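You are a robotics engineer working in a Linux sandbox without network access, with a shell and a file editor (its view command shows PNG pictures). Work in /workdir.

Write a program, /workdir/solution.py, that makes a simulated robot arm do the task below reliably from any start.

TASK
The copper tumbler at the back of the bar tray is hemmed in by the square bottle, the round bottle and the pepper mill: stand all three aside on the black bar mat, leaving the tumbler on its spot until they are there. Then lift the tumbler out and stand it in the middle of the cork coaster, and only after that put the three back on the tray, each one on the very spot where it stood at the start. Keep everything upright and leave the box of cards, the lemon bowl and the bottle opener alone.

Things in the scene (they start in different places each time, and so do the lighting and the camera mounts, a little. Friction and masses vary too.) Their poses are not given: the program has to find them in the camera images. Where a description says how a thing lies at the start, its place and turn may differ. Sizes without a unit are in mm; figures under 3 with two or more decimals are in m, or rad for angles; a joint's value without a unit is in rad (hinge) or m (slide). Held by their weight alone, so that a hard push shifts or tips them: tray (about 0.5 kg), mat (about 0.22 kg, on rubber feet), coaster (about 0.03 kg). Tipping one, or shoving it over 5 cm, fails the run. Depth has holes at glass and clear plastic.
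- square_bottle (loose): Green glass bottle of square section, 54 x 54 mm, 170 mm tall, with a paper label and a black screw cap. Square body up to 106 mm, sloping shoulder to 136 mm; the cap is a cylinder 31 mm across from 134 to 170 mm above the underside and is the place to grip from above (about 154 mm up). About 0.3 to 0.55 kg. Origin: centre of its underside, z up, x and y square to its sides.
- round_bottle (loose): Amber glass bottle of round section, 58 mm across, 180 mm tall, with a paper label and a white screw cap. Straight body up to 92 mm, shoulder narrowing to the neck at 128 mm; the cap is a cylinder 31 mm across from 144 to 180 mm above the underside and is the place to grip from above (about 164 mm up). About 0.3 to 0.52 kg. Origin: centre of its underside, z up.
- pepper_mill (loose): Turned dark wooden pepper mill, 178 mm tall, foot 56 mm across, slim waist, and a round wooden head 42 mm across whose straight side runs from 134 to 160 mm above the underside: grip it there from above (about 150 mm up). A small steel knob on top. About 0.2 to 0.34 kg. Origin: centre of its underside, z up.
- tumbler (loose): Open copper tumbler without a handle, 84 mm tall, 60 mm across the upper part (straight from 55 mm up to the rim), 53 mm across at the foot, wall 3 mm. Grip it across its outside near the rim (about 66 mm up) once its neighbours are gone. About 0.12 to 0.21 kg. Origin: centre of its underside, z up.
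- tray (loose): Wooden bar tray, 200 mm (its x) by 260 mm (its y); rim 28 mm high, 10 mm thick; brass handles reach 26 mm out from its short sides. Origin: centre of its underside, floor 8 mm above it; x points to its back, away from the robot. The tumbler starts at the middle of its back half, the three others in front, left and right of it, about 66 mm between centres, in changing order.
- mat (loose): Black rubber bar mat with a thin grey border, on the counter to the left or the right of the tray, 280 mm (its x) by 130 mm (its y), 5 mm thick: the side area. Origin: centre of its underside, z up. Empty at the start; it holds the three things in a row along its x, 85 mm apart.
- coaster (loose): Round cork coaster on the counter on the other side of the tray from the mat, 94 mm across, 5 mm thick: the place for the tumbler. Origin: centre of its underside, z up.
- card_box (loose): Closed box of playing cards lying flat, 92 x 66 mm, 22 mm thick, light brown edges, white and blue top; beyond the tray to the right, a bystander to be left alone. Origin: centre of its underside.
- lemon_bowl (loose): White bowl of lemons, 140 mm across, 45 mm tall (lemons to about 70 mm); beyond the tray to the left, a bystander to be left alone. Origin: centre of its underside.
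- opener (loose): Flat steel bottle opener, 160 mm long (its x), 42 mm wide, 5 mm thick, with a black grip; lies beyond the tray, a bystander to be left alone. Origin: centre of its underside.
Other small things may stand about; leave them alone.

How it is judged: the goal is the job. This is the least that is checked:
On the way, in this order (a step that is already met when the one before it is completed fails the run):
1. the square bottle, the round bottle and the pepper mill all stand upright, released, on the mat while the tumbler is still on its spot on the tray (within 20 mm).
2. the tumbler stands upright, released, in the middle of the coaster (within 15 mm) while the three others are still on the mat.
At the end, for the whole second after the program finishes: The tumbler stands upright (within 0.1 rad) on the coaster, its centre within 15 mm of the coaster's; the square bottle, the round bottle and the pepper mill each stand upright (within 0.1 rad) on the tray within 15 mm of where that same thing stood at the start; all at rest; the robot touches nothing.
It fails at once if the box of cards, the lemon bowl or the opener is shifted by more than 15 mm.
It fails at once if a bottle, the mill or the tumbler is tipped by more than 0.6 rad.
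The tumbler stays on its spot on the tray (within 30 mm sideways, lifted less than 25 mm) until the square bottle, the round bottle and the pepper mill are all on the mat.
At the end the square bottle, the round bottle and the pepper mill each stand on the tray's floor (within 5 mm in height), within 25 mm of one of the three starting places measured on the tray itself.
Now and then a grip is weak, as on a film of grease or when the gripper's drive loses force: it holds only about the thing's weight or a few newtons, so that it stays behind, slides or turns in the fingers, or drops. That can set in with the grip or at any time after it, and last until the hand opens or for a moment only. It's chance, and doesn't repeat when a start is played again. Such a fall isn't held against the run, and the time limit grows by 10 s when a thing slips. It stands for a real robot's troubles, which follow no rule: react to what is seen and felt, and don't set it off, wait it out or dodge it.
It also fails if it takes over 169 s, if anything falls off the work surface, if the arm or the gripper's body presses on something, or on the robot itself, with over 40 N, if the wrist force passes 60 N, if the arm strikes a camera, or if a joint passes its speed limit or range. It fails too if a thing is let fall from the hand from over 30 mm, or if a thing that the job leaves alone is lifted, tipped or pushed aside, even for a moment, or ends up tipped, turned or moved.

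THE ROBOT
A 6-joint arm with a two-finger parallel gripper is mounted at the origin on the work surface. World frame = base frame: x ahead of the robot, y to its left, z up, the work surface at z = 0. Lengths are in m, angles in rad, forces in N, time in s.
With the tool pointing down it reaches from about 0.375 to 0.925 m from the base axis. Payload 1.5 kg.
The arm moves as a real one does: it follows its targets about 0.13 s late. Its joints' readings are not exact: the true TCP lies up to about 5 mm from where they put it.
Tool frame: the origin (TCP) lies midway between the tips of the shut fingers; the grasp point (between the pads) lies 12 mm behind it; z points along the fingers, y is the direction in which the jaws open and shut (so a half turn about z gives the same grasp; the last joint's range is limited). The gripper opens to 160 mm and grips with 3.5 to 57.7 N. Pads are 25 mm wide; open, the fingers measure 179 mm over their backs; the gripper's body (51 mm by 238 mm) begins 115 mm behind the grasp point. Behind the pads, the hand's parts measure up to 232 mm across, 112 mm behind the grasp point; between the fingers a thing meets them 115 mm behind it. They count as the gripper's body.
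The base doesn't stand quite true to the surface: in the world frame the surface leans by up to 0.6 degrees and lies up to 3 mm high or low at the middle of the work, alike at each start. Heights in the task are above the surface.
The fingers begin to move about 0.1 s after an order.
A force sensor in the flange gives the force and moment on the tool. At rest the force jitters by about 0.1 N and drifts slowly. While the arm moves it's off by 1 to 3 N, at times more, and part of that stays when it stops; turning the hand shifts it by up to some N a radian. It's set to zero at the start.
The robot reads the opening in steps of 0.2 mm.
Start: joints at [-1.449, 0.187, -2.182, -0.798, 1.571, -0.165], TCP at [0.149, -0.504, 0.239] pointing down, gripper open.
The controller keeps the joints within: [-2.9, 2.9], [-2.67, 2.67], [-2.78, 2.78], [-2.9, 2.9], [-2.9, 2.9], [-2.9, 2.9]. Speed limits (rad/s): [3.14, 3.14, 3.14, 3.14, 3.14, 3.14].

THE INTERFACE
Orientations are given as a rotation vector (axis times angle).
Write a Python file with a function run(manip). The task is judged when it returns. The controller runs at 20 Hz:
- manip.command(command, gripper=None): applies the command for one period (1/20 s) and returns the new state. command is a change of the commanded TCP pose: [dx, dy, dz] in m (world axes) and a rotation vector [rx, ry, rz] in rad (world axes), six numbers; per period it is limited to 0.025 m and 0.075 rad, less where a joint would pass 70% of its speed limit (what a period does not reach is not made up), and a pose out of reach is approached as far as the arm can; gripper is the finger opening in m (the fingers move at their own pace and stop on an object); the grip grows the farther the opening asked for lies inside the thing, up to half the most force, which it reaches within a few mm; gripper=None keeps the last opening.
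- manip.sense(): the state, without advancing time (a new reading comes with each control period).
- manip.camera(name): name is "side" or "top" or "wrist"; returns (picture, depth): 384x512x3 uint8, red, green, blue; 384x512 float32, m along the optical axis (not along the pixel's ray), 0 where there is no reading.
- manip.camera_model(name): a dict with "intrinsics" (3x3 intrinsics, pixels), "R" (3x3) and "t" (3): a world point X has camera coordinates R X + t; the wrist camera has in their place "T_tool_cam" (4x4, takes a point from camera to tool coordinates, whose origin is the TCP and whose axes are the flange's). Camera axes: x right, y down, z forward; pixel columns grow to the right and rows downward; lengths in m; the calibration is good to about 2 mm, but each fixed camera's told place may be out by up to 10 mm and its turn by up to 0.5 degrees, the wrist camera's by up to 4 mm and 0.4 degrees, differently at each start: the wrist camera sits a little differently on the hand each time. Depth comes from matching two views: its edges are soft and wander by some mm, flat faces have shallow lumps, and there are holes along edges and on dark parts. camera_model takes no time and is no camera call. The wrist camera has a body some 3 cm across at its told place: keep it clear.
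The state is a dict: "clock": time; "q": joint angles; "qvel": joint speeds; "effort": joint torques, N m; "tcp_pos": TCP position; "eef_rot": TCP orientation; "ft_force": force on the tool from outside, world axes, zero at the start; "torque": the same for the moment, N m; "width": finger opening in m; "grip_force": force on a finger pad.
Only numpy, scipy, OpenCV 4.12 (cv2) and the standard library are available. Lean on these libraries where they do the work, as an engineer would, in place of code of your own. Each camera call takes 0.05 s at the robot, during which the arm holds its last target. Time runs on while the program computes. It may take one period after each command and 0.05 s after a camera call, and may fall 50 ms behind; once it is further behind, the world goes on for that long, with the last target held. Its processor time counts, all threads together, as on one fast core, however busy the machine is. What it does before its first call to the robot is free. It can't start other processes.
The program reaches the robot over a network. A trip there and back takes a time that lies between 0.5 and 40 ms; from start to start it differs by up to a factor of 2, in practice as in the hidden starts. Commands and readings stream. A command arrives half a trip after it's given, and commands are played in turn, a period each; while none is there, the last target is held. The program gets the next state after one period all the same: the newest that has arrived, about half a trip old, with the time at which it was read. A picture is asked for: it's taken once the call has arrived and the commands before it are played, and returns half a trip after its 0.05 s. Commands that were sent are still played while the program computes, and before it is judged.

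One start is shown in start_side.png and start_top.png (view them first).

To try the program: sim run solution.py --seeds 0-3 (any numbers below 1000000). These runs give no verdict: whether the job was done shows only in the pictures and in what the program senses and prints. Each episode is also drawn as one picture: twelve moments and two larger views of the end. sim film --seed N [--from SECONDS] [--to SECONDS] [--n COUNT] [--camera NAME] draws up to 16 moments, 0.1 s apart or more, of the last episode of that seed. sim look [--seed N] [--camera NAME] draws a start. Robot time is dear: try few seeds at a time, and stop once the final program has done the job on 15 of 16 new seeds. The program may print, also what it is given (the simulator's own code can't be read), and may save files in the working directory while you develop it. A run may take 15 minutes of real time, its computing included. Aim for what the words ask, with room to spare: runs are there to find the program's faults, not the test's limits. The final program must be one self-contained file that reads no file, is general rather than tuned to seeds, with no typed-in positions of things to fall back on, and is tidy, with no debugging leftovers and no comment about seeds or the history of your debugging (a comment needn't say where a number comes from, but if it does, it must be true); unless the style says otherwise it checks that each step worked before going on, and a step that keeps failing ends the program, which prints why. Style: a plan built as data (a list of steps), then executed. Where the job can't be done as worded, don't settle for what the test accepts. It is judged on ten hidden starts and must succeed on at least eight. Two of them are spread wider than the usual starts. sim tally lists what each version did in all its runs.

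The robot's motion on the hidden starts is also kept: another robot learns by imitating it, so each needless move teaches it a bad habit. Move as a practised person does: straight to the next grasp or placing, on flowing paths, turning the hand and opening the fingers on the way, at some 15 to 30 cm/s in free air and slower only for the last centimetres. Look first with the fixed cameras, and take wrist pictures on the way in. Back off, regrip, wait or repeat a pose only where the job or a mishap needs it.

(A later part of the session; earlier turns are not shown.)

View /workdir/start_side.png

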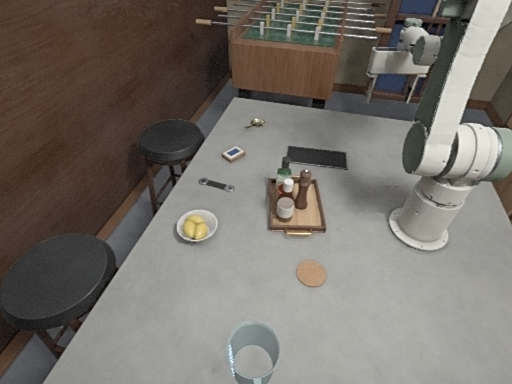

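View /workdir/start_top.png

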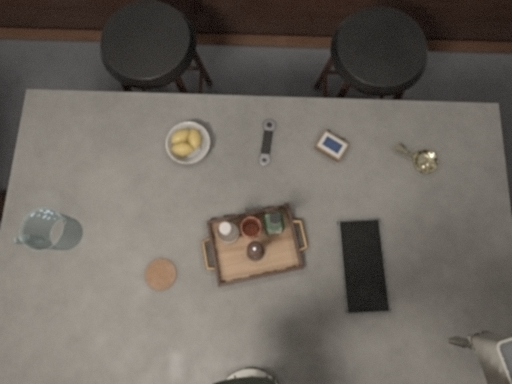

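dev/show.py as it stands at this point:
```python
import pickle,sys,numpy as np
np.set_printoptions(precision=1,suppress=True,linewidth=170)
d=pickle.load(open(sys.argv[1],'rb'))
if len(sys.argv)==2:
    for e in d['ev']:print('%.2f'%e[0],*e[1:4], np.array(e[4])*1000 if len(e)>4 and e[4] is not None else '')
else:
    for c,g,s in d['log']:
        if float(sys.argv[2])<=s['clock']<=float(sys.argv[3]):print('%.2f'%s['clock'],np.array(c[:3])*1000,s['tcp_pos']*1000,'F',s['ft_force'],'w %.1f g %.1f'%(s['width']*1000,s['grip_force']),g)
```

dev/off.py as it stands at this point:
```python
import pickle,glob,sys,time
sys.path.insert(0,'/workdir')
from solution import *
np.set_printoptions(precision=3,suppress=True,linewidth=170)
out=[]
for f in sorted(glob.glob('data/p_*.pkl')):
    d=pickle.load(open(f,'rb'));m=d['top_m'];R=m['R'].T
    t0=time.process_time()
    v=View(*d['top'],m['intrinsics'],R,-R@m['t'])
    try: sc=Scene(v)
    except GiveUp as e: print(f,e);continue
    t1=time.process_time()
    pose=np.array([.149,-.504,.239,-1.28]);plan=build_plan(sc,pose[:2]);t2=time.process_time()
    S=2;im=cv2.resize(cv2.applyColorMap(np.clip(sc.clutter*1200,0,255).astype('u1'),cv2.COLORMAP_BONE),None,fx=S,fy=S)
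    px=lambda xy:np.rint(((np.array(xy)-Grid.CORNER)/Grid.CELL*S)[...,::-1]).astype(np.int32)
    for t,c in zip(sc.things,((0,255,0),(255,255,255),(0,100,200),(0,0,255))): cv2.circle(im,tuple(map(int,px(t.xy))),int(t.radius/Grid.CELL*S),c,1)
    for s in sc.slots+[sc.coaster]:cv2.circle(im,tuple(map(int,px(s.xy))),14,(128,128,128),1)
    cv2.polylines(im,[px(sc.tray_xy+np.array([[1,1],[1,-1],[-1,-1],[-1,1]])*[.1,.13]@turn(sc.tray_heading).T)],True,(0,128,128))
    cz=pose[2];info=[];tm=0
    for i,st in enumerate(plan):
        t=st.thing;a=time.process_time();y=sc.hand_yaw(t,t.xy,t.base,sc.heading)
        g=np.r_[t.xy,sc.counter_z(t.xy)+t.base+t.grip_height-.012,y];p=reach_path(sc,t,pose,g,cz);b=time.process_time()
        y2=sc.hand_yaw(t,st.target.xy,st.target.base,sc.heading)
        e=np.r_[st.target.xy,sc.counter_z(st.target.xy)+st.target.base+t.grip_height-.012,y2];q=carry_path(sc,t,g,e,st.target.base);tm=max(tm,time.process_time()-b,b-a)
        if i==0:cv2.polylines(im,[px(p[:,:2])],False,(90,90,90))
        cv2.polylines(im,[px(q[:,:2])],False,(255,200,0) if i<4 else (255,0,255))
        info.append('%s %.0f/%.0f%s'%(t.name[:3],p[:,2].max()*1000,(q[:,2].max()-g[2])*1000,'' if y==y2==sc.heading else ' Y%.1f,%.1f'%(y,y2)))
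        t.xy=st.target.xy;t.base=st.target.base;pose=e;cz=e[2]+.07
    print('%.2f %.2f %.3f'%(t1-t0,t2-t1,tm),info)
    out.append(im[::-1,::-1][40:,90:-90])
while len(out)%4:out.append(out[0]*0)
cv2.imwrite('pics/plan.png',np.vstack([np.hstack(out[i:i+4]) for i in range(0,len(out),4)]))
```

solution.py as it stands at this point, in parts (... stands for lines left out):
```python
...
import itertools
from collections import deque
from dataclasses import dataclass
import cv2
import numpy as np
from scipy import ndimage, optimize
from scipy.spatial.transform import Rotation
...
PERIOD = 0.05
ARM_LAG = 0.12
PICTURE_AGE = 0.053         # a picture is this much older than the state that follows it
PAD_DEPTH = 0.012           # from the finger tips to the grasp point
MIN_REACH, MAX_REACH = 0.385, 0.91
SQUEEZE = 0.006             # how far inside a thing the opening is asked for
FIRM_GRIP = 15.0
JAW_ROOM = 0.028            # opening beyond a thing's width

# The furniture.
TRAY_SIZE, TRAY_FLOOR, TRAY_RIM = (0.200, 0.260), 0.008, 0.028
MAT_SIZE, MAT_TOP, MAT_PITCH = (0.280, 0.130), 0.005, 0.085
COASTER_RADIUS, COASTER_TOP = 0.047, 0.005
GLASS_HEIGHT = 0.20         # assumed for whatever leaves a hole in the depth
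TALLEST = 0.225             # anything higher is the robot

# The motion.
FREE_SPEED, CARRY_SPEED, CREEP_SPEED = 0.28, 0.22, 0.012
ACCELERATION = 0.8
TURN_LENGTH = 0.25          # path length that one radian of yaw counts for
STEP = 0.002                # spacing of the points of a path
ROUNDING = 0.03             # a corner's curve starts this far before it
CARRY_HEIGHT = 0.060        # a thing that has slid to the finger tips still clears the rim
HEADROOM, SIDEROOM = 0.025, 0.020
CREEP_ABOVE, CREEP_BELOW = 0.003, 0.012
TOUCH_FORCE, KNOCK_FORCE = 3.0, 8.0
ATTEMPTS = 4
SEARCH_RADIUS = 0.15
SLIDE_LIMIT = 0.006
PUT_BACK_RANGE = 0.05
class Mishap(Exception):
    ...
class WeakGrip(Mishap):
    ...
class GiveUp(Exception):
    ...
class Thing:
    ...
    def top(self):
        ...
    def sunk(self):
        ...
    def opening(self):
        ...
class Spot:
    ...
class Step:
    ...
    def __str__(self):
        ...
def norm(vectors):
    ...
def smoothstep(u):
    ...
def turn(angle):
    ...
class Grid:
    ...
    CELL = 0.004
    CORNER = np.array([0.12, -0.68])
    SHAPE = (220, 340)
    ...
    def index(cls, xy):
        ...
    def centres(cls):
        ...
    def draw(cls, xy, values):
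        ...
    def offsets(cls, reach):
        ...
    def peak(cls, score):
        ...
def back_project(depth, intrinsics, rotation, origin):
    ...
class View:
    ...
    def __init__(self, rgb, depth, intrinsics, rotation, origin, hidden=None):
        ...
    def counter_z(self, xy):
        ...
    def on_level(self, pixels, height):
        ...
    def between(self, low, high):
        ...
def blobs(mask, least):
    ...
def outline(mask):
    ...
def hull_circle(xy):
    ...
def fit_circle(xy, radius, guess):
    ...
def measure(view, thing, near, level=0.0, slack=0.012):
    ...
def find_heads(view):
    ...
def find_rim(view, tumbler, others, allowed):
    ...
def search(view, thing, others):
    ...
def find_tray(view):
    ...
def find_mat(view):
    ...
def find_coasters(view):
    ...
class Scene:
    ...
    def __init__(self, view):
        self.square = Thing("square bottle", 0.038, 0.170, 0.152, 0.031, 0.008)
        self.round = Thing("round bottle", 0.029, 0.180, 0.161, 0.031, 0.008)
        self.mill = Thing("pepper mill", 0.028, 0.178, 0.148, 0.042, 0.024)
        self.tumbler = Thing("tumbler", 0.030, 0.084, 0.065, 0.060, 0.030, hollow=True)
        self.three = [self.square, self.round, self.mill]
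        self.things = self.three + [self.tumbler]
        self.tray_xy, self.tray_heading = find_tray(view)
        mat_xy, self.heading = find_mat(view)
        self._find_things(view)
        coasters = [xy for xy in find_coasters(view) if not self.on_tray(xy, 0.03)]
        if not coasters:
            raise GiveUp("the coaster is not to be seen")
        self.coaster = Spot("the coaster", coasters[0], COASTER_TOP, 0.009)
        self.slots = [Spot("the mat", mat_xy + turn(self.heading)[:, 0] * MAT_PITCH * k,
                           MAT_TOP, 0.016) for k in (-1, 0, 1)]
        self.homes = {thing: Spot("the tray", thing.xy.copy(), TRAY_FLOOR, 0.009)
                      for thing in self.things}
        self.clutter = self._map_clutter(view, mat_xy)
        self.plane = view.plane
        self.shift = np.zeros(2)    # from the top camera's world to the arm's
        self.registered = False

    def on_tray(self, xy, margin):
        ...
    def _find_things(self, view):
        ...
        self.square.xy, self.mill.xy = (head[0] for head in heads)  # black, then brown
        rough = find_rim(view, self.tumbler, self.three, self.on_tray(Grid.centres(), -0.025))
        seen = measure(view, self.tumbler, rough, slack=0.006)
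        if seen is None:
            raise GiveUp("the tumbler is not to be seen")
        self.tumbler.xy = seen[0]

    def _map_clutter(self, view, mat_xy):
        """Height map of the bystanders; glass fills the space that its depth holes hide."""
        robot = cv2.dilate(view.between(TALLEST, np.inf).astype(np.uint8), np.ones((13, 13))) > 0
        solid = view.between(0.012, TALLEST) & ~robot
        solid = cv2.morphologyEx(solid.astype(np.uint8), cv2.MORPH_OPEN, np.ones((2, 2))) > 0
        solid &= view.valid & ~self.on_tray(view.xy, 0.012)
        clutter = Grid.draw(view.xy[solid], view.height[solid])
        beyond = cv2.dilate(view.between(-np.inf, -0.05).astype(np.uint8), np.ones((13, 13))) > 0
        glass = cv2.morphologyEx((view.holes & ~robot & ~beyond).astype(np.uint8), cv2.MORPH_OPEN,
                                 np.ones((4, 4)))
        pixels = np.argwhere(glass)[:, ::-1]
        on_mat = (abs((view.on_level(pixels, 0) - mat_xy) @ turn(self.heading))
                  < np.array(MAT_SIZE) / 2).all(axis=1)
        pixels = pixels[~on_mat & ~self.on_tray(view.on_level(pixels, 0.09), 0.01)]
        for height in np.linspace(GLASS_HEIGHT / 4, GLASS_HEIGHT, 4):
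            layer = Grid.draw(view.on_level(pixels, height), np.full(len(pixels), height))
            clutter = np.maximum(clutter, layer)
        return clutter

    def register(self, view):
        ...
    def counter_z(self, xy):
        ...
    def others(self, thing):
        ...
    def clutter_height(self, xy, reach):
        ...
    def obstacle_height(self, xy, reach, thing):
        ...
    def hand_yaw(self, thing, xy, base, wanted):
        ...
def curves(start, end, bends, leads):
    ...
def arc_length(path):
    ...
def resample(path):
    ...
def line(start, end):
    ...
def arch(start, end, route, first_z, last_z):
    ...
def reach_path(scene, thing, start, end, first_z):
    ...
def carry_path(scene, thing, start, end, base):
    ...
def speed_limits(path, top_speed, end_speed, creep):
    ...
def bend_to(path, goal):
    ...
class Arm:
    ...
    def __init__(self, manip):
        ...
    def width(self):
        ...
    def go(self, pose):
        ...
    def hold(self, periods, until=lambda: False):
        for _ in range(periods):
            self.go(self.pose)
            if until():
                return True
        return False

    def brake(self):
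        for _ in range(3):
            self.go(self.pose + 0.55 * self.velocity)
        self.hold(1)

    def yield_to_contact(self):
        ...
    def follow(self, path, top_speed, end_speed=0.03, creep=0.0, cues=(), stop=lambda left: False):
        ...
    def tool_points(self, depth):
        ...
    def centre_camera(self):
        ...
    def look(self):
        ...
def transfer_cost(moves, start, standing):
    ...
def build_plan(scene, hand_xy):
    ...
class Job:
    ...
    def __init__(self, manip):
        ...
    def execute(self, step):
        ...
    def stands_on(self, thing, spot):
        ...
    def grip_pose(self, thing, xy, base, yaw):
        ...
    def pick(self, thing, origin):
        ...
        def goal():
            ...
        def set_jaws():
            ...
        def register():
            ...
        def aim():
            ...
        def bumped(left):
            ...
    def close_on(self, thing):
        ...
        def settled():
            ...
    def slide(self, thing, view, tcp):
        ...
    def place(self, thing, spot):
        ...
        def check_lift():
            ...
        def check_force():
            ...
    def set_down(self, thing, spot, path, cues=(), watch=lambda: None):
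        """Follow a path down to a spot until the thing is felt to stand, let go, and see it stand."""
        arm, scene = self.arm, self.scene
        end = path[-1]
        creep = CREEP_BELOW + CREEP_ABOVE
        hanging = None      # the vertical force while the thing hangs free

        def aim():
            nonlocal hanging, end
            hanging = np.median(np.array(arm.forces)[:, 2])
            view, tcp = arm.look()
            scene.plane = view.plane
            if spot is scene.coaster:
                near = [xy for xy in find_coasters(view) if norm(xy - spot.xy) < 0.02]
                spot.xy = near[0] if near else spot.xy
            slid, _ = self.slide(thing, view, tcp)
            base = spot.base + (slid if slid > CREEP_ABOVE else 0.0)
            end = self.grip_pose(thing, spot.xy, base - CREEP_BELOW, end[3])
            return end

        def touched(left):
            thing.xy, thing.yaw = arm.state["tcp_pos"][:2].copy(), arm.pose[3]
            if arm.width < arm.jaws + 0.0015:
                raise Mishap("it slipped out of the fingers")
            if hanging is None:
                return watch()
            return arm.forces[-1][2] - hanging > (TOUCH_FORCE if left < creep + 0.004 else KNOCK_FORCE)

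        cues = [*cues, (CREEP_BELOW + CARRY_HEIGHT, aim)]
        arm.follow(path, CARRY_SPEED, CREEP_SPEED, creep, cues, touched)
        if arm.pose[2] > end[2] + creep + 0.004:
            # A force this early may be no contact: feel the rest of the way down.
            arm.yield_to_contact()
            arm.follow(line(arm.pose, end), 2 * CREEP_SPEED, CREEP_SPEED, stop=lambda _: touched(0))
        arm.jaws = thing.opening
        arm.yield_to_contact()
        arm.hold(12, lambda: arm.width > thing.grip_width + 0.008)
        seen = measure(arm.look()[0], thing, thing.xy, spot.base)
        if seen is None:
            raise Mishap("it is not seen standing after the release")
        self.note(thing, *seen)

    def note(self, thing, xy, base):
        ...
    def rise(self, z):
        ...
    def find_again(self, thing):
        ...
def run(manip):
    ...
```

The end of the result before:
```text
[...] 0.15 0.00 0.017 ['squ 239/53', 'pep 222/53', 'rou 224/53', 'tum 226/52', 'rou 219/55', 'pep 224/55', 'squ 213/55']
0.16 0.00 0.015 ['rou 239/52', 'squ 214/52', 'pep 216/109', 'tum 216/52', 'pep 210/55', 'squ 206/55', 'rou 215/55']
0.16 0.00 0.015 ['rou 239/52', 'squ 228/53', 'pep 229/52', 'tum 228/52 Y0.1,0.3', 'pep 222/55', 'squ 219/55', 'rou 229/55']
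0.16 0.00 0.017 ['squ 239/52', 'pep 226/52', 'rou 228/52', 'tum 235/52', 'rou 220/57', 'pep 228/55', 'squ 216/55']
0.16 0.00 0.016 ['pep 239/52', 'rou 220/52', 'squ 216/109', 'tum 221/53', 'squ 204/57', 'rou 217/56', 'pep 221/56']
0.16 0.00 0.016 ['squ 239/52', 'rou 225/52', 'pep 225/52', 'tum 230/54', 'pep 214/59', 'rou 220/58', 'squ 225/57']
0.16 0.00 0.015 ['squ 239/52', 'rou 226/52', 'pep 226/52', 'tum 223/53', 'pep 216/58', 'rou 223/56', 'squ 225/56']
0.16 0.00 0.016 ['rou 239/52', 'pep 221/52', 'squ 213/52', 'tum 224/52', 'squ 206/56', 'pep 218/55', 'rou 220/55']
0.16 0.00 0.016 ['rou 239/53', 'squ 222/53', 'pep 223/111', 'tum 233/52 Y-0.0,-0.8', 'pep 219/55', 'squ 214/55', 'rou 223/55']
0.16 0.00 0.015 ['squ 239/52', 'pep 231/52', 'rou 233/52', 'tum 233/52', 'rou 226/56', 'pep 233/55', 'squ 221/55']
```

```bash
cd /workdir; python3 - <<'E'
s=open('dev/off.py').read()
s=s.replace("out.append(im[::-1,::-1][40:,90:-90])","""
    img=np.ascontiguousarray(d['top'][0][...,::-1]);K=m['intrinsics']
    def pr(xy,h):
        p=K@(m['R']@np.r_[xy,v.counter_z(xy)+h]+m['t']);return tuple(int(round(a)) for a in p[:2]/p[2])
    for t,c in zip(sc.things,((0,255,0),(255,0,0),(0,200,255),(0,0,255))):cv2.circle(img,pr(sc.homes[t].xy,t.height+.008),2,c,-1)
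    for sp in sc.slots+[sc.coaster]:cv2.circle(img,pr(sp.xy,.005),2,(255,255,255),-1)
    for q in paths:cv2.polylines(img,[np.array([pr(a,.005) for a in q[::5,:2]])],False,(255,200,0))
    out.append(img[100:340,80:420])
    loc=[(sc.homes[t].xy-sc.tray_xy)@turn(sc.tray_heading) for t in sc.things]
    R_.append([min(norm(x.xy) for x in [*sc.homes.values(),*sc.slots,sc.coaster]),max(norm(x.xy) for x in [*sc.homes.values(),*sc.slots,sc.coaster]),sc.heading,sc.tray_heading,min(min(np.array([.09,.12])-abs(l))-.028 for l in loc[:3]),min(norm(a-b) for a,b in itertools.combinations(loc[:3],2))])""")
s=s.replace("cz=pose[2];","paths=[];cz=pose[2];").replace("        t.xy=st.target.xy","        if i<4:paths.append(q)\n        t.xy=st.target.xy").replace("out=[]\n","out=[];R_=[]\n")
s=s.replace("while len(out)%4","print(np.percentile(R_,[0,5,50,95,100],axis=0));out=out[-42:]\nwhile len(out)%6").replace("i+4]","i+6]").replace("len(out),4)","len(out),6)")
open('dev/off.py','w').write(s)
E
python3 dev/off.py | tail -5
```

View /workdir/pics/plan.png

```text
[[ 0.362  0.53  -0.121 -0.419  0.013  0.081]
 [ 0.407  0.554 -0.107 -0.419  0.015  0.084]
 [ 0.483  0.657 -0.014 -0.07   0.018  0.092]
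 [ 0.579  0.728  0.103  0.419  0.021  0.096]
 [ 0.606  0.772  0.109  0.419  0.022  0.099]]
```

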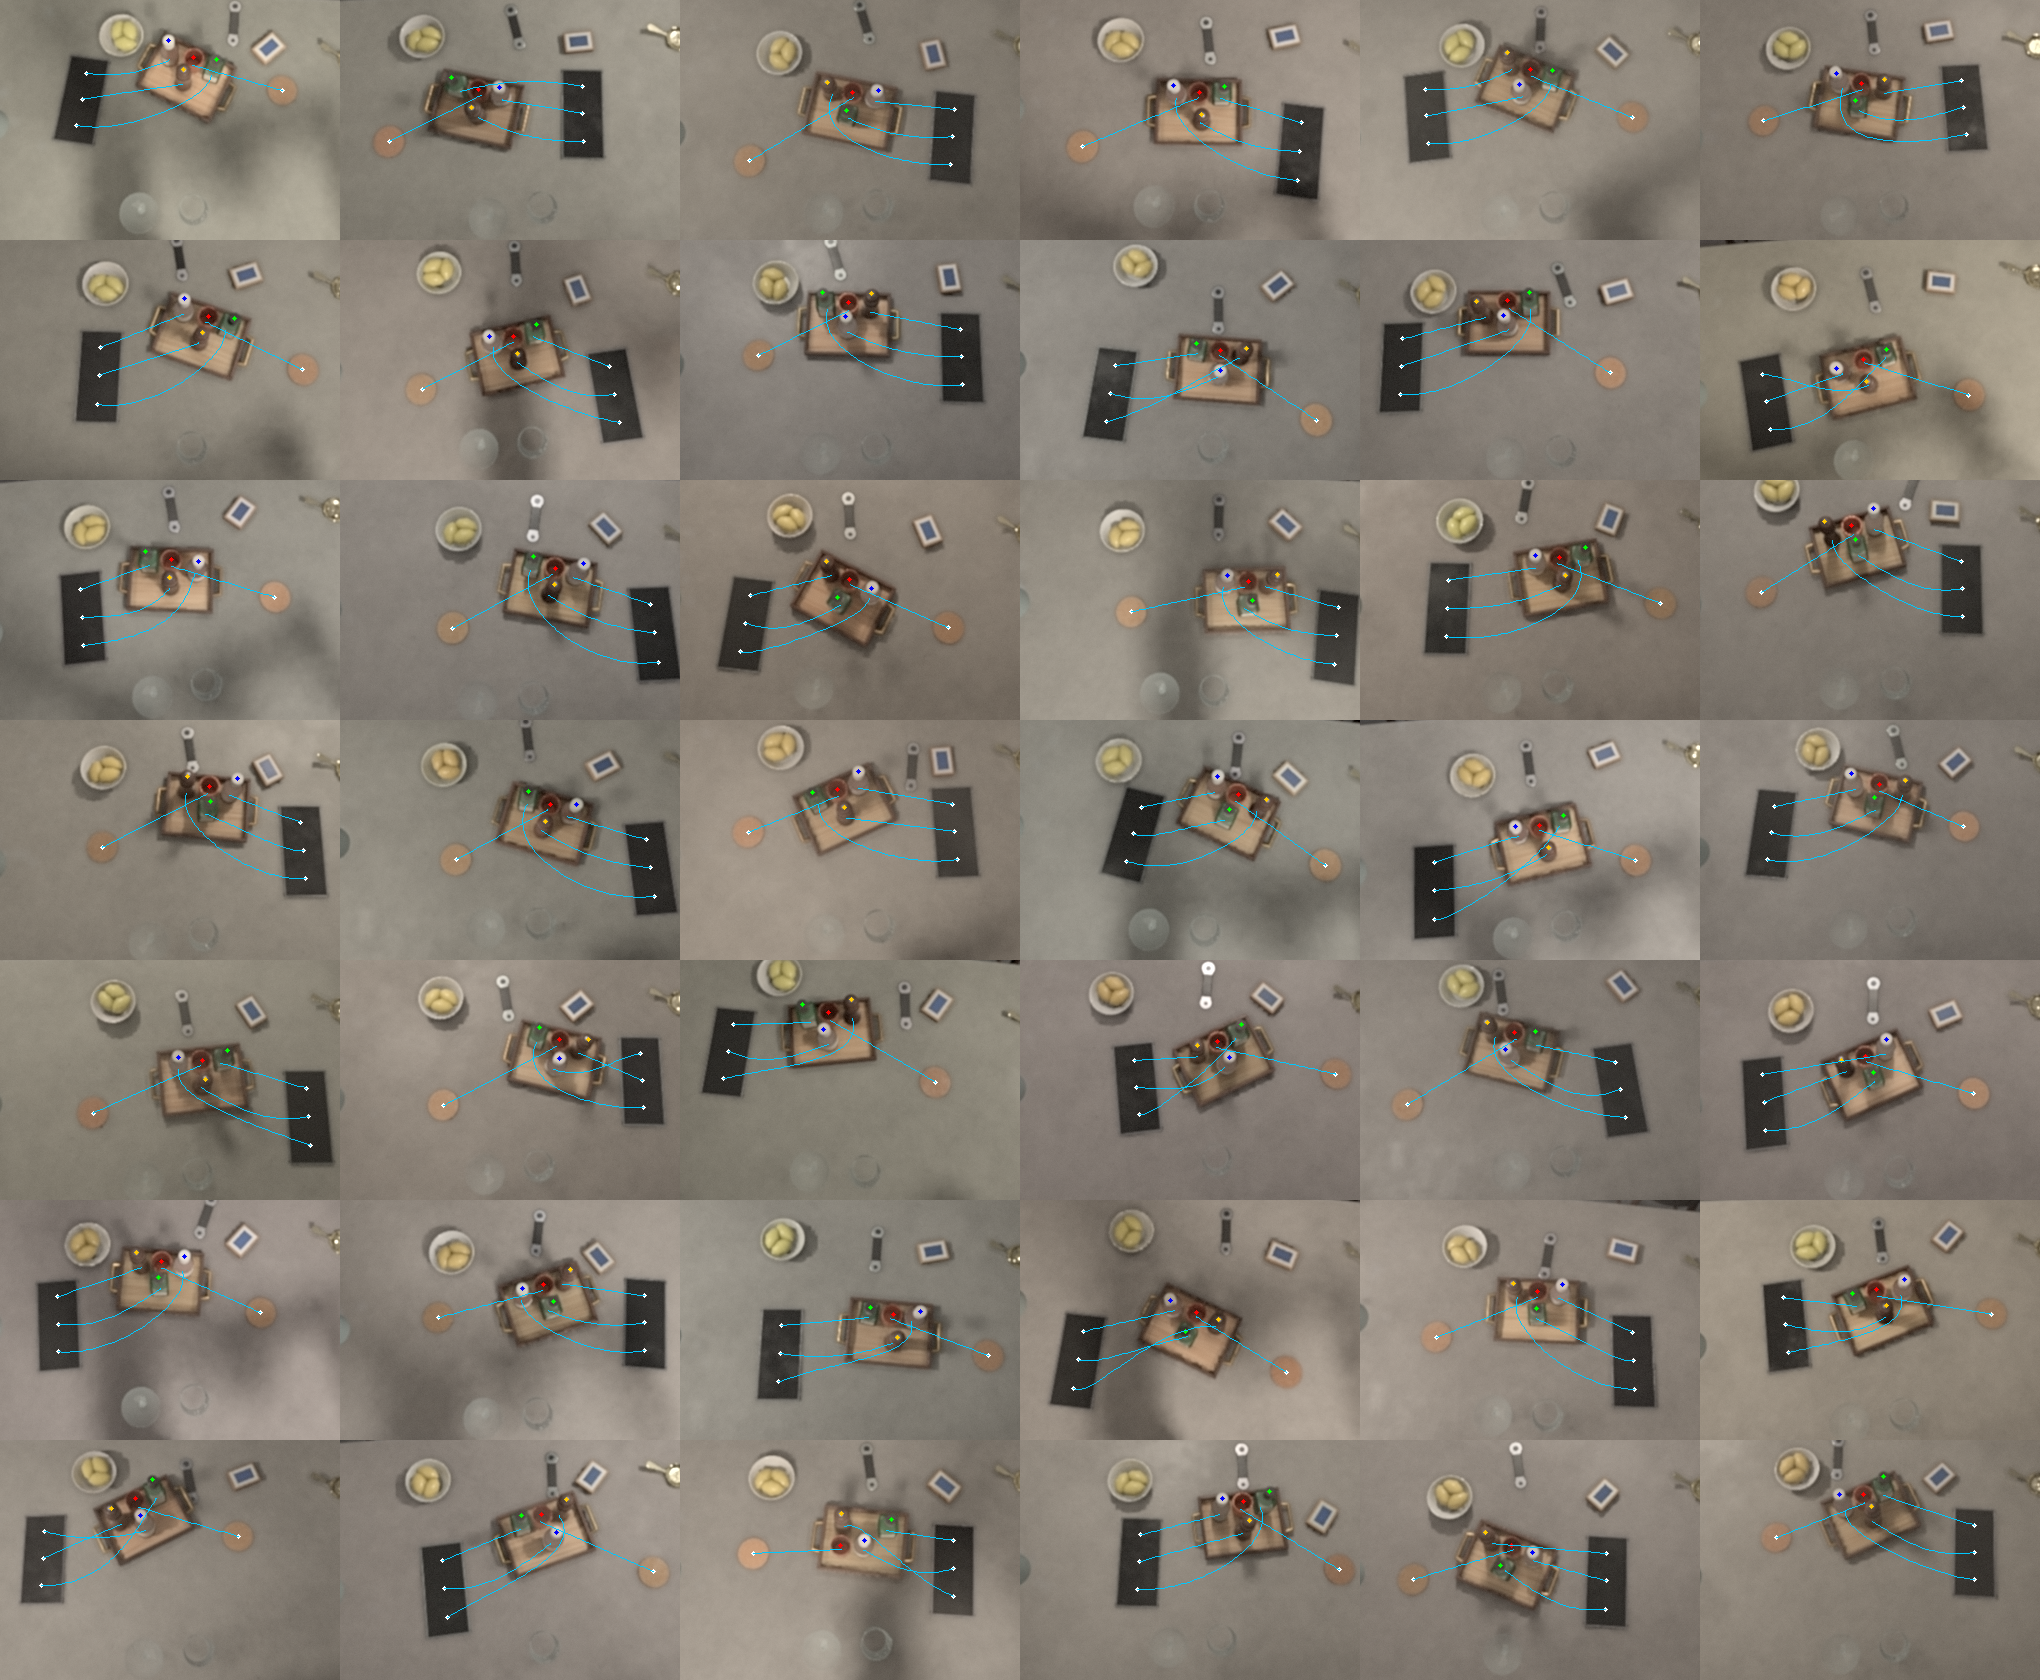

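```bash
cd /workdir; cat > dev/reach.py <<'E'
import numpy as np
def run(m):
    s=m.sense();p=s['tcp_pos'].copy();a=-1.05;u=np.array([np.cos(a),np.sin(a)])
    def mv(q,n,dy=0):
        nonlocal p
        d=(q-p)/n
        for i in range(n):s=m.command([*d,0,0,dy/n],.06)
        for i in range(5):s=m.command([0]*6)
        p=q;print(np.round(np.hypot(*q[:2]),3),q[2],np.round(s['tcp_pos']-q,4),np.round(s['q'],2),np.round(s['ft_force'],1))
    mv(np.r_[.42*u,.21],30,1.28)
    mv(np.r_[.42*u,.14],8)
    for r in(.38,.35,.32,.29):mv(np.r_[r*u,.14],5)
    mv(np.r_[.29*u,.21],8);mv(np.r_[.42*u,.21],15)
E
sim run dev/reach.py --seeds 2
cat > dev/inject.py <<'E'

# test harness only: loosen the gripper order to imitate a weak grip
_cmd=_Rec.command
def _command(s,c,g=None):
    st=s.m.sense();d=s.__dict__
    d.setdefault('n',0);d.setdefault('t0',None);d.setdefault('lastg',1)
    if g is not None and g>d['lastg']+.01:s.t0=None
    if g is not None and g<d['lastg']-.03 and abs(c[0])+abs(c[1])<.001: d['arm']=True
    if d.get('arm') and st['grip_force']>15: s.arm=False;s.t0=st['clock'];s.w=st['width'];s.n+=1;s.said=False
    if g is not None:s.lastg=g
    f=FAULTS.get(s.n)
    if f and s.t0 is not None and f[0]<=st['clock']-s.t0<f[0]+f[1]:
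        if not s.said:print('  inject %.1f'%st['clock'],s.n,f);s.said=True
        g=s.w+f[2]
    return _cmd(s,c,g)
_Rec.command=_command
E
cat > dev/goi.sh <<'E'
cd /workdir; (cat solution.py dev/tail.py dev/inject.py; echo "FAULTS=$2") > dev/inj_$1.py; sim run dev/inj_$1.py --seeds $1 | grep -v drawn
E
bash dev/goi.sh 20 "{1:(0.1,9,0.0002),3:(0.0,9,0.0),5:(0.4,9,0.0002),7:(0.25,0.1,0.001),9:(0.3,9,-0.0001)}"
```

```text
seed 2: ran (7.36 s)
  peaks (forces smoothed over 0.04 s; joint_speed as a share of its limit): {'wrist_N': 3.45, 'joint_speed': 0.38}
  printed:
    0.42 0.21 [-0.0001 -0.002   0.0031] [-1.26  0.03 -2.49 -0.94  1.57 -1.25] [-0.6  0.9 -0.2]
    0.42 0.14 [-0.0002 -0.0021  0.0024] [-1.26  0.3  -2.59 -1.31  1.57 -1.25] [-0.8  0.8 -0.3]
    0.38 0.14 [ 0.001  -0.0031  0.0053] [-1.28  0.24 -2.7  -1.38  1.57 -1.28] [-0.4  1.  -0.7]
    0.35 0.14 [ 0.0018 -0.0053  0.0064] [-1.3   0.21 -2.78 -1.42  1.57 -1.29] [0.6 0.6 0.5]
    0.32 0.14 [ 0.0096 -0.0188  0.0169] [-1.31  0.1  -2.78 -1.29  1.57 -1.3 ] [0.1 1.1 0.2]
    0.29 0.14 [ 0.0162 -0.0304  0.0279] [-1.32 -0.02 -2.78 -1.16  1.56 -1.31] [0.4 0.8 0.3]
    0.29 0.21 [ 0.0157 -0.0293  0.0268] [-1.32 -0.33 -2.62 -0.68  1.56 -1.31] [-0.9  0.9  0. ]
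    0.42 0.21 [ 0.0147 -0.0281  0.0238] [-1.24  0.05 -2.33 -0.76  1.57 -1.24] [-0.4  1.8 -0.3]
seed 2 drawn, picture: /workdir/pics/film_71_2.png
1 run
seed 20: stopped at 65.38 s: the program stopped with an error, or used up its computing time (65.38 s, 0.5 s of it while the program computed)
  peaks (forces smoothed over 0.04 s; joint_speed as a share of its limit): {'wrist_N': 12.45, 'joint_speed': 0.37}
  printed:
    Traceback (most recent call last):
      File "/workdir/dev/inj_20.py", line 934, in run
        _p.dump(dict(log=r.log,pics=r.pics,ev=r.ev,m={c:manip.camera_model(c) for c in('top','wrist','side')}),open(name,'wb'))
        ~~~~~~~^^^^^^^^^^^^^^^^^^^^^^^^^^^^^^^^^^^^^^^^^^^^^^^^^^^^^^^^^^^^^^^^^^^^^^^^^^^^^^^^^^^^^^^^^^^^^^^^^^^^^^^^^^^^^^^^
    OSError: [Errno 27] File too large
      inject 4.4 1 (0.1, 9, 0.0002)
    6.2 s, round bottle from the tray to the mat: the grip lost its force
      inject 12.9 3 (0.0, 9, 0.0)
    14.5 s, square bottle from the tray to the mat: the grip lost its force
      inject 22.0 5 (0.4, 9, 0.0002)
    24.2 s, pepper mill from the tray to the mat: the grip lost its force
      inject 32.3 7 (0.25, 0.1, 0.001)
    32.8 s, tumbler from the tray to the coaster: it slipped out of the fingers
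      inject 42.1 9 (0.3, 9, -0.0001)
    44.1 s, pepper mill from the mat to the tray: the grip lost its force
    done
    END err [0.8, 0.5, 1.3] tumbler 6.0 tray [ 4. -4.] mingrip-events [4.6, 13.0, 22.2, 42.2]
    /workdir/data/r_1799223082012.pkl
1 run
```

```bash
cd /workdir; rm data/r_1799223082012.pkl; python3 - <<'E'
s=open('/workdir/solution.py').read()
def rep(a,b):
    global s
    assert s.count(a)==1,a
    s=s.replace(a,b)
rep("""        self.slots = [Spot("the mat", mat_xy + turn(self.heading)[:, 0] * MAT_PITCH * k,
                           MAT_TOP, 0.016) for k in (-1, 0, 1)]
""","""        self.slots = [Spot("the mat", xy, MAT_TOP, 0.016) for xy in self._mat_row(mat_xy)]
""")
rep("    def _map_clutter(",'''    def _mat_row(self, mat_xy):
        """Three places along the mat, moved outwards a little if one is too near the base."""
        axes = turn(self.heading)
        row = mat_xy + np.outer([-1, 0, 1], axes[:, 0]) * MAT_PITCH
        nearest = min(row, key=norm)
        outwards = nearest * max(MIN_REACH / norm(nearest) - 1, 0)
        return row + axes @ np.clip(outwards @ axes, -MAT_PLAY, MAT_PLAY)

    def _map_clutter(''')
rep("COASTER_RADIUS, COASTER_TOP =","MAT_PLAY = np.array([0.015, 0.022])     # how far the row may lie off the mat's middle\nCOASTER_RADIUS, COASTER_TOP =")
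rep("    def brake(self):",'''    def resync(self):
        """At rest: forget any motion that was asked for but lay out of reach."""
        missed = np.r_[self.state["tcp_pos"] - self.pose[:3], 0]
        if norm(missed) > 0.005:
            self.sent, self.pose = self.sent + missed, self.pose + missed

    def brake(self):''')
rep("""        seen = measure(arm.look()[0], thing, thing.xy, spot.base)
""","""        seen = measure(arm.look()[0], thing, thing.xy, spot.base)
        arm.resync()
""")
open('/workdir/solution.py','w').write(s)
s=open('/workdir/dev/tail.py').read()
s=s.replace("pics=r.pics,","pics=[(n,(cv2.imencode('.jpg',a)[1],(d*1e4).clip(0,65535).astype('u2')),b,c) for n,(a,d),b,c in r.pics],")
open('/workdir/dev/tail.py','w').write(s)
s=open('/workdir/dev/pics.py').read()
s=s.replace("print(i,n","rgb=cv2.imdecode(rgb,1);dep=dep/1e4;print(i,n")
open('/workdir/dev/pics.py','w').write(s)
E
wc -l solution.py
bash dev/goi.sh 21 "{1:(0.35,0.05,0.0008),3:(1.0,0.05,0.001),5:(1.7,0.25,0.003),7:(1.3,0.25,0.003),9:(0.9,9,0.0002)}" > o1 &
bash dev/goi.sh 22 "{1:(1.6,0.25,0.003),3:(0.9,0.25,0.003),5:(0.1,0.45,0.001),7:(0.9,0.05,0.0015),9:(1.9,0.05,0.0015)}" > o2 & wait; cat o1 o2; rm o1 o2
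```

```text
914 solution.py
seed 21: ran (42.11 s, 0.54 s of it while the program computed)
  peaks (forces smoothed over 0.04 s; joint_speed as a share of its limit): {'wrist_N': 8.64, 'joint_speed': 0.29}
  printed:
      inject 4.7 1 (0.35, 0.05, 0.0008)
      inject 17.6 3 (1.0, 0.05, 0.001)
      inject 33.1 5 (1.7, 0.25, 0.003)
    33.6 s, square bottle from the mat to the tray: it slipped out of the fingers
    stopped: the square bottle is not found standing upright
    END err [388.7, 301.2, 273.8] tumbler 6.0 tray [  8. -12.] mingrip-events []
    /workdir/data/r_1799223149777.pkl
1 run
seed 22: ran (26.36 s, 0.49 s of it while the program computed)
  peaks (forces smoothed over 0.04 s; joint_speed as a share of its limit): {'wrist_N': 34.13, 'joint_speed': 0.3}
  printed:
      inject 6.2 1 (1.6, 0.25, 0.003)
    6.7 s, square bottle from the tray to the mat: it slipped out of the fingers
      inject 16.2 3 (0.9, 0.25, 0.003)
    16.7 s, round bottle from the tray to the mat: it slipped out of the fingers
    stopped: the round bottle is not found standing upright
    END err [130.8, 90.0, 1.7] tumbler None tray [4. 0.] mingrip-events []
    /workdir/data/r_1799223139913.pkl
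1 run
```

```bash
cd /workdir; python3 dev/show.py data/r_1799223149777.pkl | head -30; sim film --seed 21 --from 33 --to 34.5 --n 8 --camera wrist;  sim film --seed 22 --from 16.1 --to 17.6 --n 12 --camera wrist; python3 dev/show.py data/r_1799223139913.pkl 6 7.5;python3 dev/show.py data/r_1799223139913.pkl 16 17.5
```

```text
0.23 measure tumbler [-2.4  4.2 -8.8] [ 553.6 -139.8]
0.23 find_coasters [[ 0.5 -0.4]] 
3.42 measure pepper mill [-0.5  0.1  0.5] [678.7 -64.4]
4.84 measure pepper mill [-2.4  0.1 -1.7] [674.8 -61.9]
6.10 measure pepper mill [-2.4  0.  -0.9] [610.5 173.9]
7.27 measure pepper mill [-1.2 -0.5  1. ] [605.2 202.7]
9.08 measure round bottle [0.5 0.6 1.7] [ 594.3 -100.9]
10.49 measure round bottle [-2.   0.1  1.7] [589.9 -99.3]
12.11 measure round bottle [-1.7  0.1  1.5] [447.9 190.2]
13.43 measure round bottle [-2.1 -0.2  2.1] [435.5 219.9]
15.73 measure square bottle [-3.2 -0.3  1.8] [ 630.3 -188.7]
17.10 measure square bottle [-1.  -0.2 -0.5] [ 625.9 -187.2]
20.41 measure square bottle [-1.2  0.2 -6.9] [519.9 212.7]
21.57 measure square bottle [-1.1  0.3  2.1] [520.5 212.3]
23.64 measure tumbler [-2.9 -3.1 -0.2] [ 551.8 -151.2]
25.00 measure tumbler [-1.3  0.4 -3.3] [ 549.3 -151.2]
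26.22 find_coasters [[ 0.5 -0.4]] 
26.22 measure tumbler [-1.3  0.3  0.3] [ 543.6 -386.4]
27.53 measure tumbler [-0.8 -0.5  0.5] [ 541.8 -425.7]
30.49 measure square bottle [ 0.2 -1.1  1.9] [520.6 211.2]
31.86 measure square bottle [-0.4  0.1 -0.2] [515.9 210.3]
40.61 measure tumbler [-2.4  4.2 -8.8] [ 553.6 -139.8]
40.61 find_coasters [[ 0.5 -0.4]] 
40.61 measure tumbler [-1.1 -5.9 -5.4] [ 543.5 -416.5]
picture: /workdir/pics/part_0_21.png
picture: /workdir/pics/part_1_22.png
6.02 [-1. 11. -0.] [607.4 280.  198. ] F [ 0.7 -0.3 -5.1] w 30.5 g 28.8 0.025
6.07 [-1. 11. -0.] [606.4 290.9 197.9] F [ 0.5 -0.2 -4.6] w 30.5 g 28.8 0.025
6.12 [-1. 11. -0.] [605.4 301.8 197.9] F [ 0.6 -0.6 -4.6] w 30.5 g 28.8 0.025
6.17 [-1. 11. -0.] [604.3 312.8 197.8] F [ 1.7 -0.6 -4.9] w 30.5 g 28.8 0.025
6.22 [-1. 11. -0.] [603.3 323.7 197.7] F [ 0.7 -0.9 -4.7] w 30.5 g 28.8 0.033502000000000004
6.27 [-1.  10.6 -0.6] [602.3 334.6 197.6] F [ 1.  -0.5 -4.2] w 30.5 g 28.8 0.033502000000000004
6.32 [-0.7  8.2 -2.4] [601.8 345.7 198.1] F [ 0.9 -1.3  0.8] w 32.2 g 0.0 0.033502000000000004
6.43 [-0.6  6.2 -3.2] [601.6 369.4 199.2] F [0.8 3.  1.2] w 33.4 g 0.0 0.033502000000000004
6.48 [-0.4  4.6 -5. ] [600.3 372.4 197.1] F [-0.6  1.  -0.4] w 33.5 g 0.0 0.025
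6.53 [-0.3  2.9 -6.7] [601.  374.  195.1] F [ 1.6 -2.2  1.1] w 33.5 g 0.0 0.025
6.58 [-0.1  1.  -6.2] [601.2 378.1 192. ] F [ 1.1 -1.1  1.8] w 30.2 g 0.0 0.025
6.63 [-0.   0.1 -4.8] [600.9 382.4 187. ] F [1.5 0.1 2.1] w 26.9 g 0.0 0.025
6.68 [ 0.  -0.  -3.8] [600.4 384.2 180.1] F [0.8 0.4 1.7] w 25.7 g 0.0 0.025
6.73 [ 0.  -0.  -2.1] [604.  383.2 177.3] F [ 0.3 -7.9 20.9] w 25.2 g 11.0 0.059
6.78 [ 0.  -0.  -1.1] [607.9 385.4 178.1] F [-1.4 -5.5 29.2] w 25.1 g 14.5 0.059
6.83 [ 0.  -0.  -0.6] [610.1 386.5 178.1] F [-1.2 -3.9 31.5] w 28.4 g 15.4 0.059
6.88 [0. 0. 0.] [611.1 386.8 177.7] F [-2.3 -4.5 34. ] w 36.2 g 17.1 0.059
6.93 [0. 0. 0.] [611.5 387.2 177.4] F [-2.3 -3.1 34.9] w 45.5 g 17.4 0.059
6.98 [0. 0. 0.] [611.2 388.6 177.5] F [-2.1 -0.2 33.7] w 53.9 g 16.7 0.059
7.03 [0. 0. 0.] [610.7 389.4 177.5] F [-3.2  0.6 33.3] w 57.2 g 16.7 0.059
7.08 [0. 0. 0.] [610.9 389.3 177.5] F [-3.1  0.1 33.2] w 58.4 g 16.7 0.059
7.20 [0. 0. 0.] [610.8 389.5 177.5] F [-3.4  0.4 33.2] w 58.9 g 16.6 0.059
7.25 [0. 0. 0.] [610.8 389.4 177.5] F [-3.2  0.3 33.1] w 59.0 g 16.6 0.059
7.30 [0. 0. 0.] [610.9 389.3 177.5] F [-3.2 -0.  33. ] w 59.0 g 16.6 0.059
7.35 [0. 0. 0.] [610.8 389.4 177.5] F [-3.3 -0.  32.9] w 59.0 g 16.6 0.059
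7.46 [0. 0. 0.] [610.9 389.3 177.5] F [-2.9  0.4 32.7] w 59.0 g 16.6 0.059
16.04 [-4.1 10.2 -0. ] [560.   46.8 206.7] F [ 1.1 -2.7 -4.3] w 30.5 g 28.9 0.025
16.09 [-4.1 10.2 -0. ] [556.   58.1 207. ] F [ 1.6 -0.5 -2.9] w 30.5 g 28.8 0.025
16.14 [-4.  10.2 -0. ] [551.3  68.8 206.8] F [ 0.1  0.  -3.9] w 30.5 g 28.8 0.025
16.19 [-3.9 10.3 -0. ] [546.6  78.6 206.3] F [-0.2 -1.5 -5.3] w 30.5 g 28.9 0.025
16.24 [-3.8 10.3 -0. ] [542.2  89.2 206. ] F [ 1.7 -2.3 -4.5] w 30.5 g 28.8 0.033502000000000004
16.29 [-3.7 10.4 -0. ] [538.3  99.7 206.1] F [ 0.8 -1.4 -4.2] w 30.5 g 28.8 0.033502000000000004
16.34 [-3.6 10.4 -0. ] [535.1 109.8 206.7] F [ 0.1 -1.9 -0.7] w 32.2 g 0.0 0.033502000000000004
16.39 [-3.4 10.5 -0. ] [532.6 120.3 208. ] F [ 1.6 -0.7  0.3] w 33.1 g 0.0 0.033502000000000004
16.44 [-3.2 10.5 -0. ] [529.2 130.7 208.3] F [-0.1 -1.1 -0.1] w 33.4 g 0.0 0.033502000000000004
16.49 [-3.1 10.6 -0. ] [525.4 141.1 208.1] F [-0.1 -1.1  0.4] w 33.4 g 0.0 0.025
16.54 [-2.9 10.6 -0. ] [521.9 151.6 208. ] F [ 1.4 -0.2  0.2] w 33.5 g 0.0 0.025
16.59 [-2.6 10.7 -0. ] [518.7 162.1 207.9] F [0.9 0.3 0.5] w 30.2 g 0.0 0.025
16.64 [-2.4 10.7 -0. ] [515.5 172.6 208. ] F [ 0.8 -0.9 -0.1] w 26.9 g 0.0 0.025
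16.69 [-2.2 10.8 -0. ] [512.5 183.3 208.1] F [ 0.5  0.2 -0.3] w 25.7 g 0.0 0.025
16.74 [-1.2  5.9 -0. ] [510.1 193.9 208.3] F [0.6 0.9 1.2] w 25.2 g 0.0 0.059
16.79 [-0.7  3.3 -0. ] [507.9 204.5 208.4] F [1.3 1.7 0.7] w 25.1 g 0.0 0.059
16.84 [-0.4  1.8 -0. ] [506.1 213.  208.4] F [0.3 1.3 0.6] w 28.4 g 0.0 0.059
16.89 [0. 0. 0.] [505.1 218.1 208.3] F [ 1.2  0.8 -0.5] w 36.1 g 0.0 0.059
16.94 [0. 0. 0.] [504.6 220.9 208.2] F [ 0.6  0.2 -0.2] w 45.5 g 0.0 0.059
16.99 [0. 0. 0.] [504.5 221.6 208. ] F [ 0.6 -0.9 -0.3] w 53.9 g 0.0 0.059
17.04 [0. 0. 0.] [504.7 221.4 207.9] F [ 0.6 -1.2  0.2] w 57.2 g 0.0 0.059
17.09 [0. 0. 0.] [504.7 221.3 207.8] F [ 1.  -1.3  0.2] w 58.4 g 0.0 0.059
17.20 [0. 0. 0.] [504.8 221.3 207.9] F [ 1.1 -1.3  0.4] w 58.9 g 0.0 0.059
17.25 [0. 0. 0.] [504.9 221.4 207.9] F [ 0.6 -0.9  0.4] w 59.0 g 0.0 0.059
17.30 [0. 0. 0.] [504.9 221.5 207.9] F [ 0.9 -1.   0.3] w 59.0 g 0.0 0.059
17.35 [0. 0. 0.] [504.9 221.4 207.9] F [ 1.  -1.1  0.5] w 59.0 g 0.0 0.059
17.47 [0. 0. 0.] [505.  221.4 207.9] F [ 1.1 -1.1  0.5] w 59.0 g 0.0 0.059
```

View /workdir/pics/part_0_21.png

View /workdir/pics/part_1_22.png

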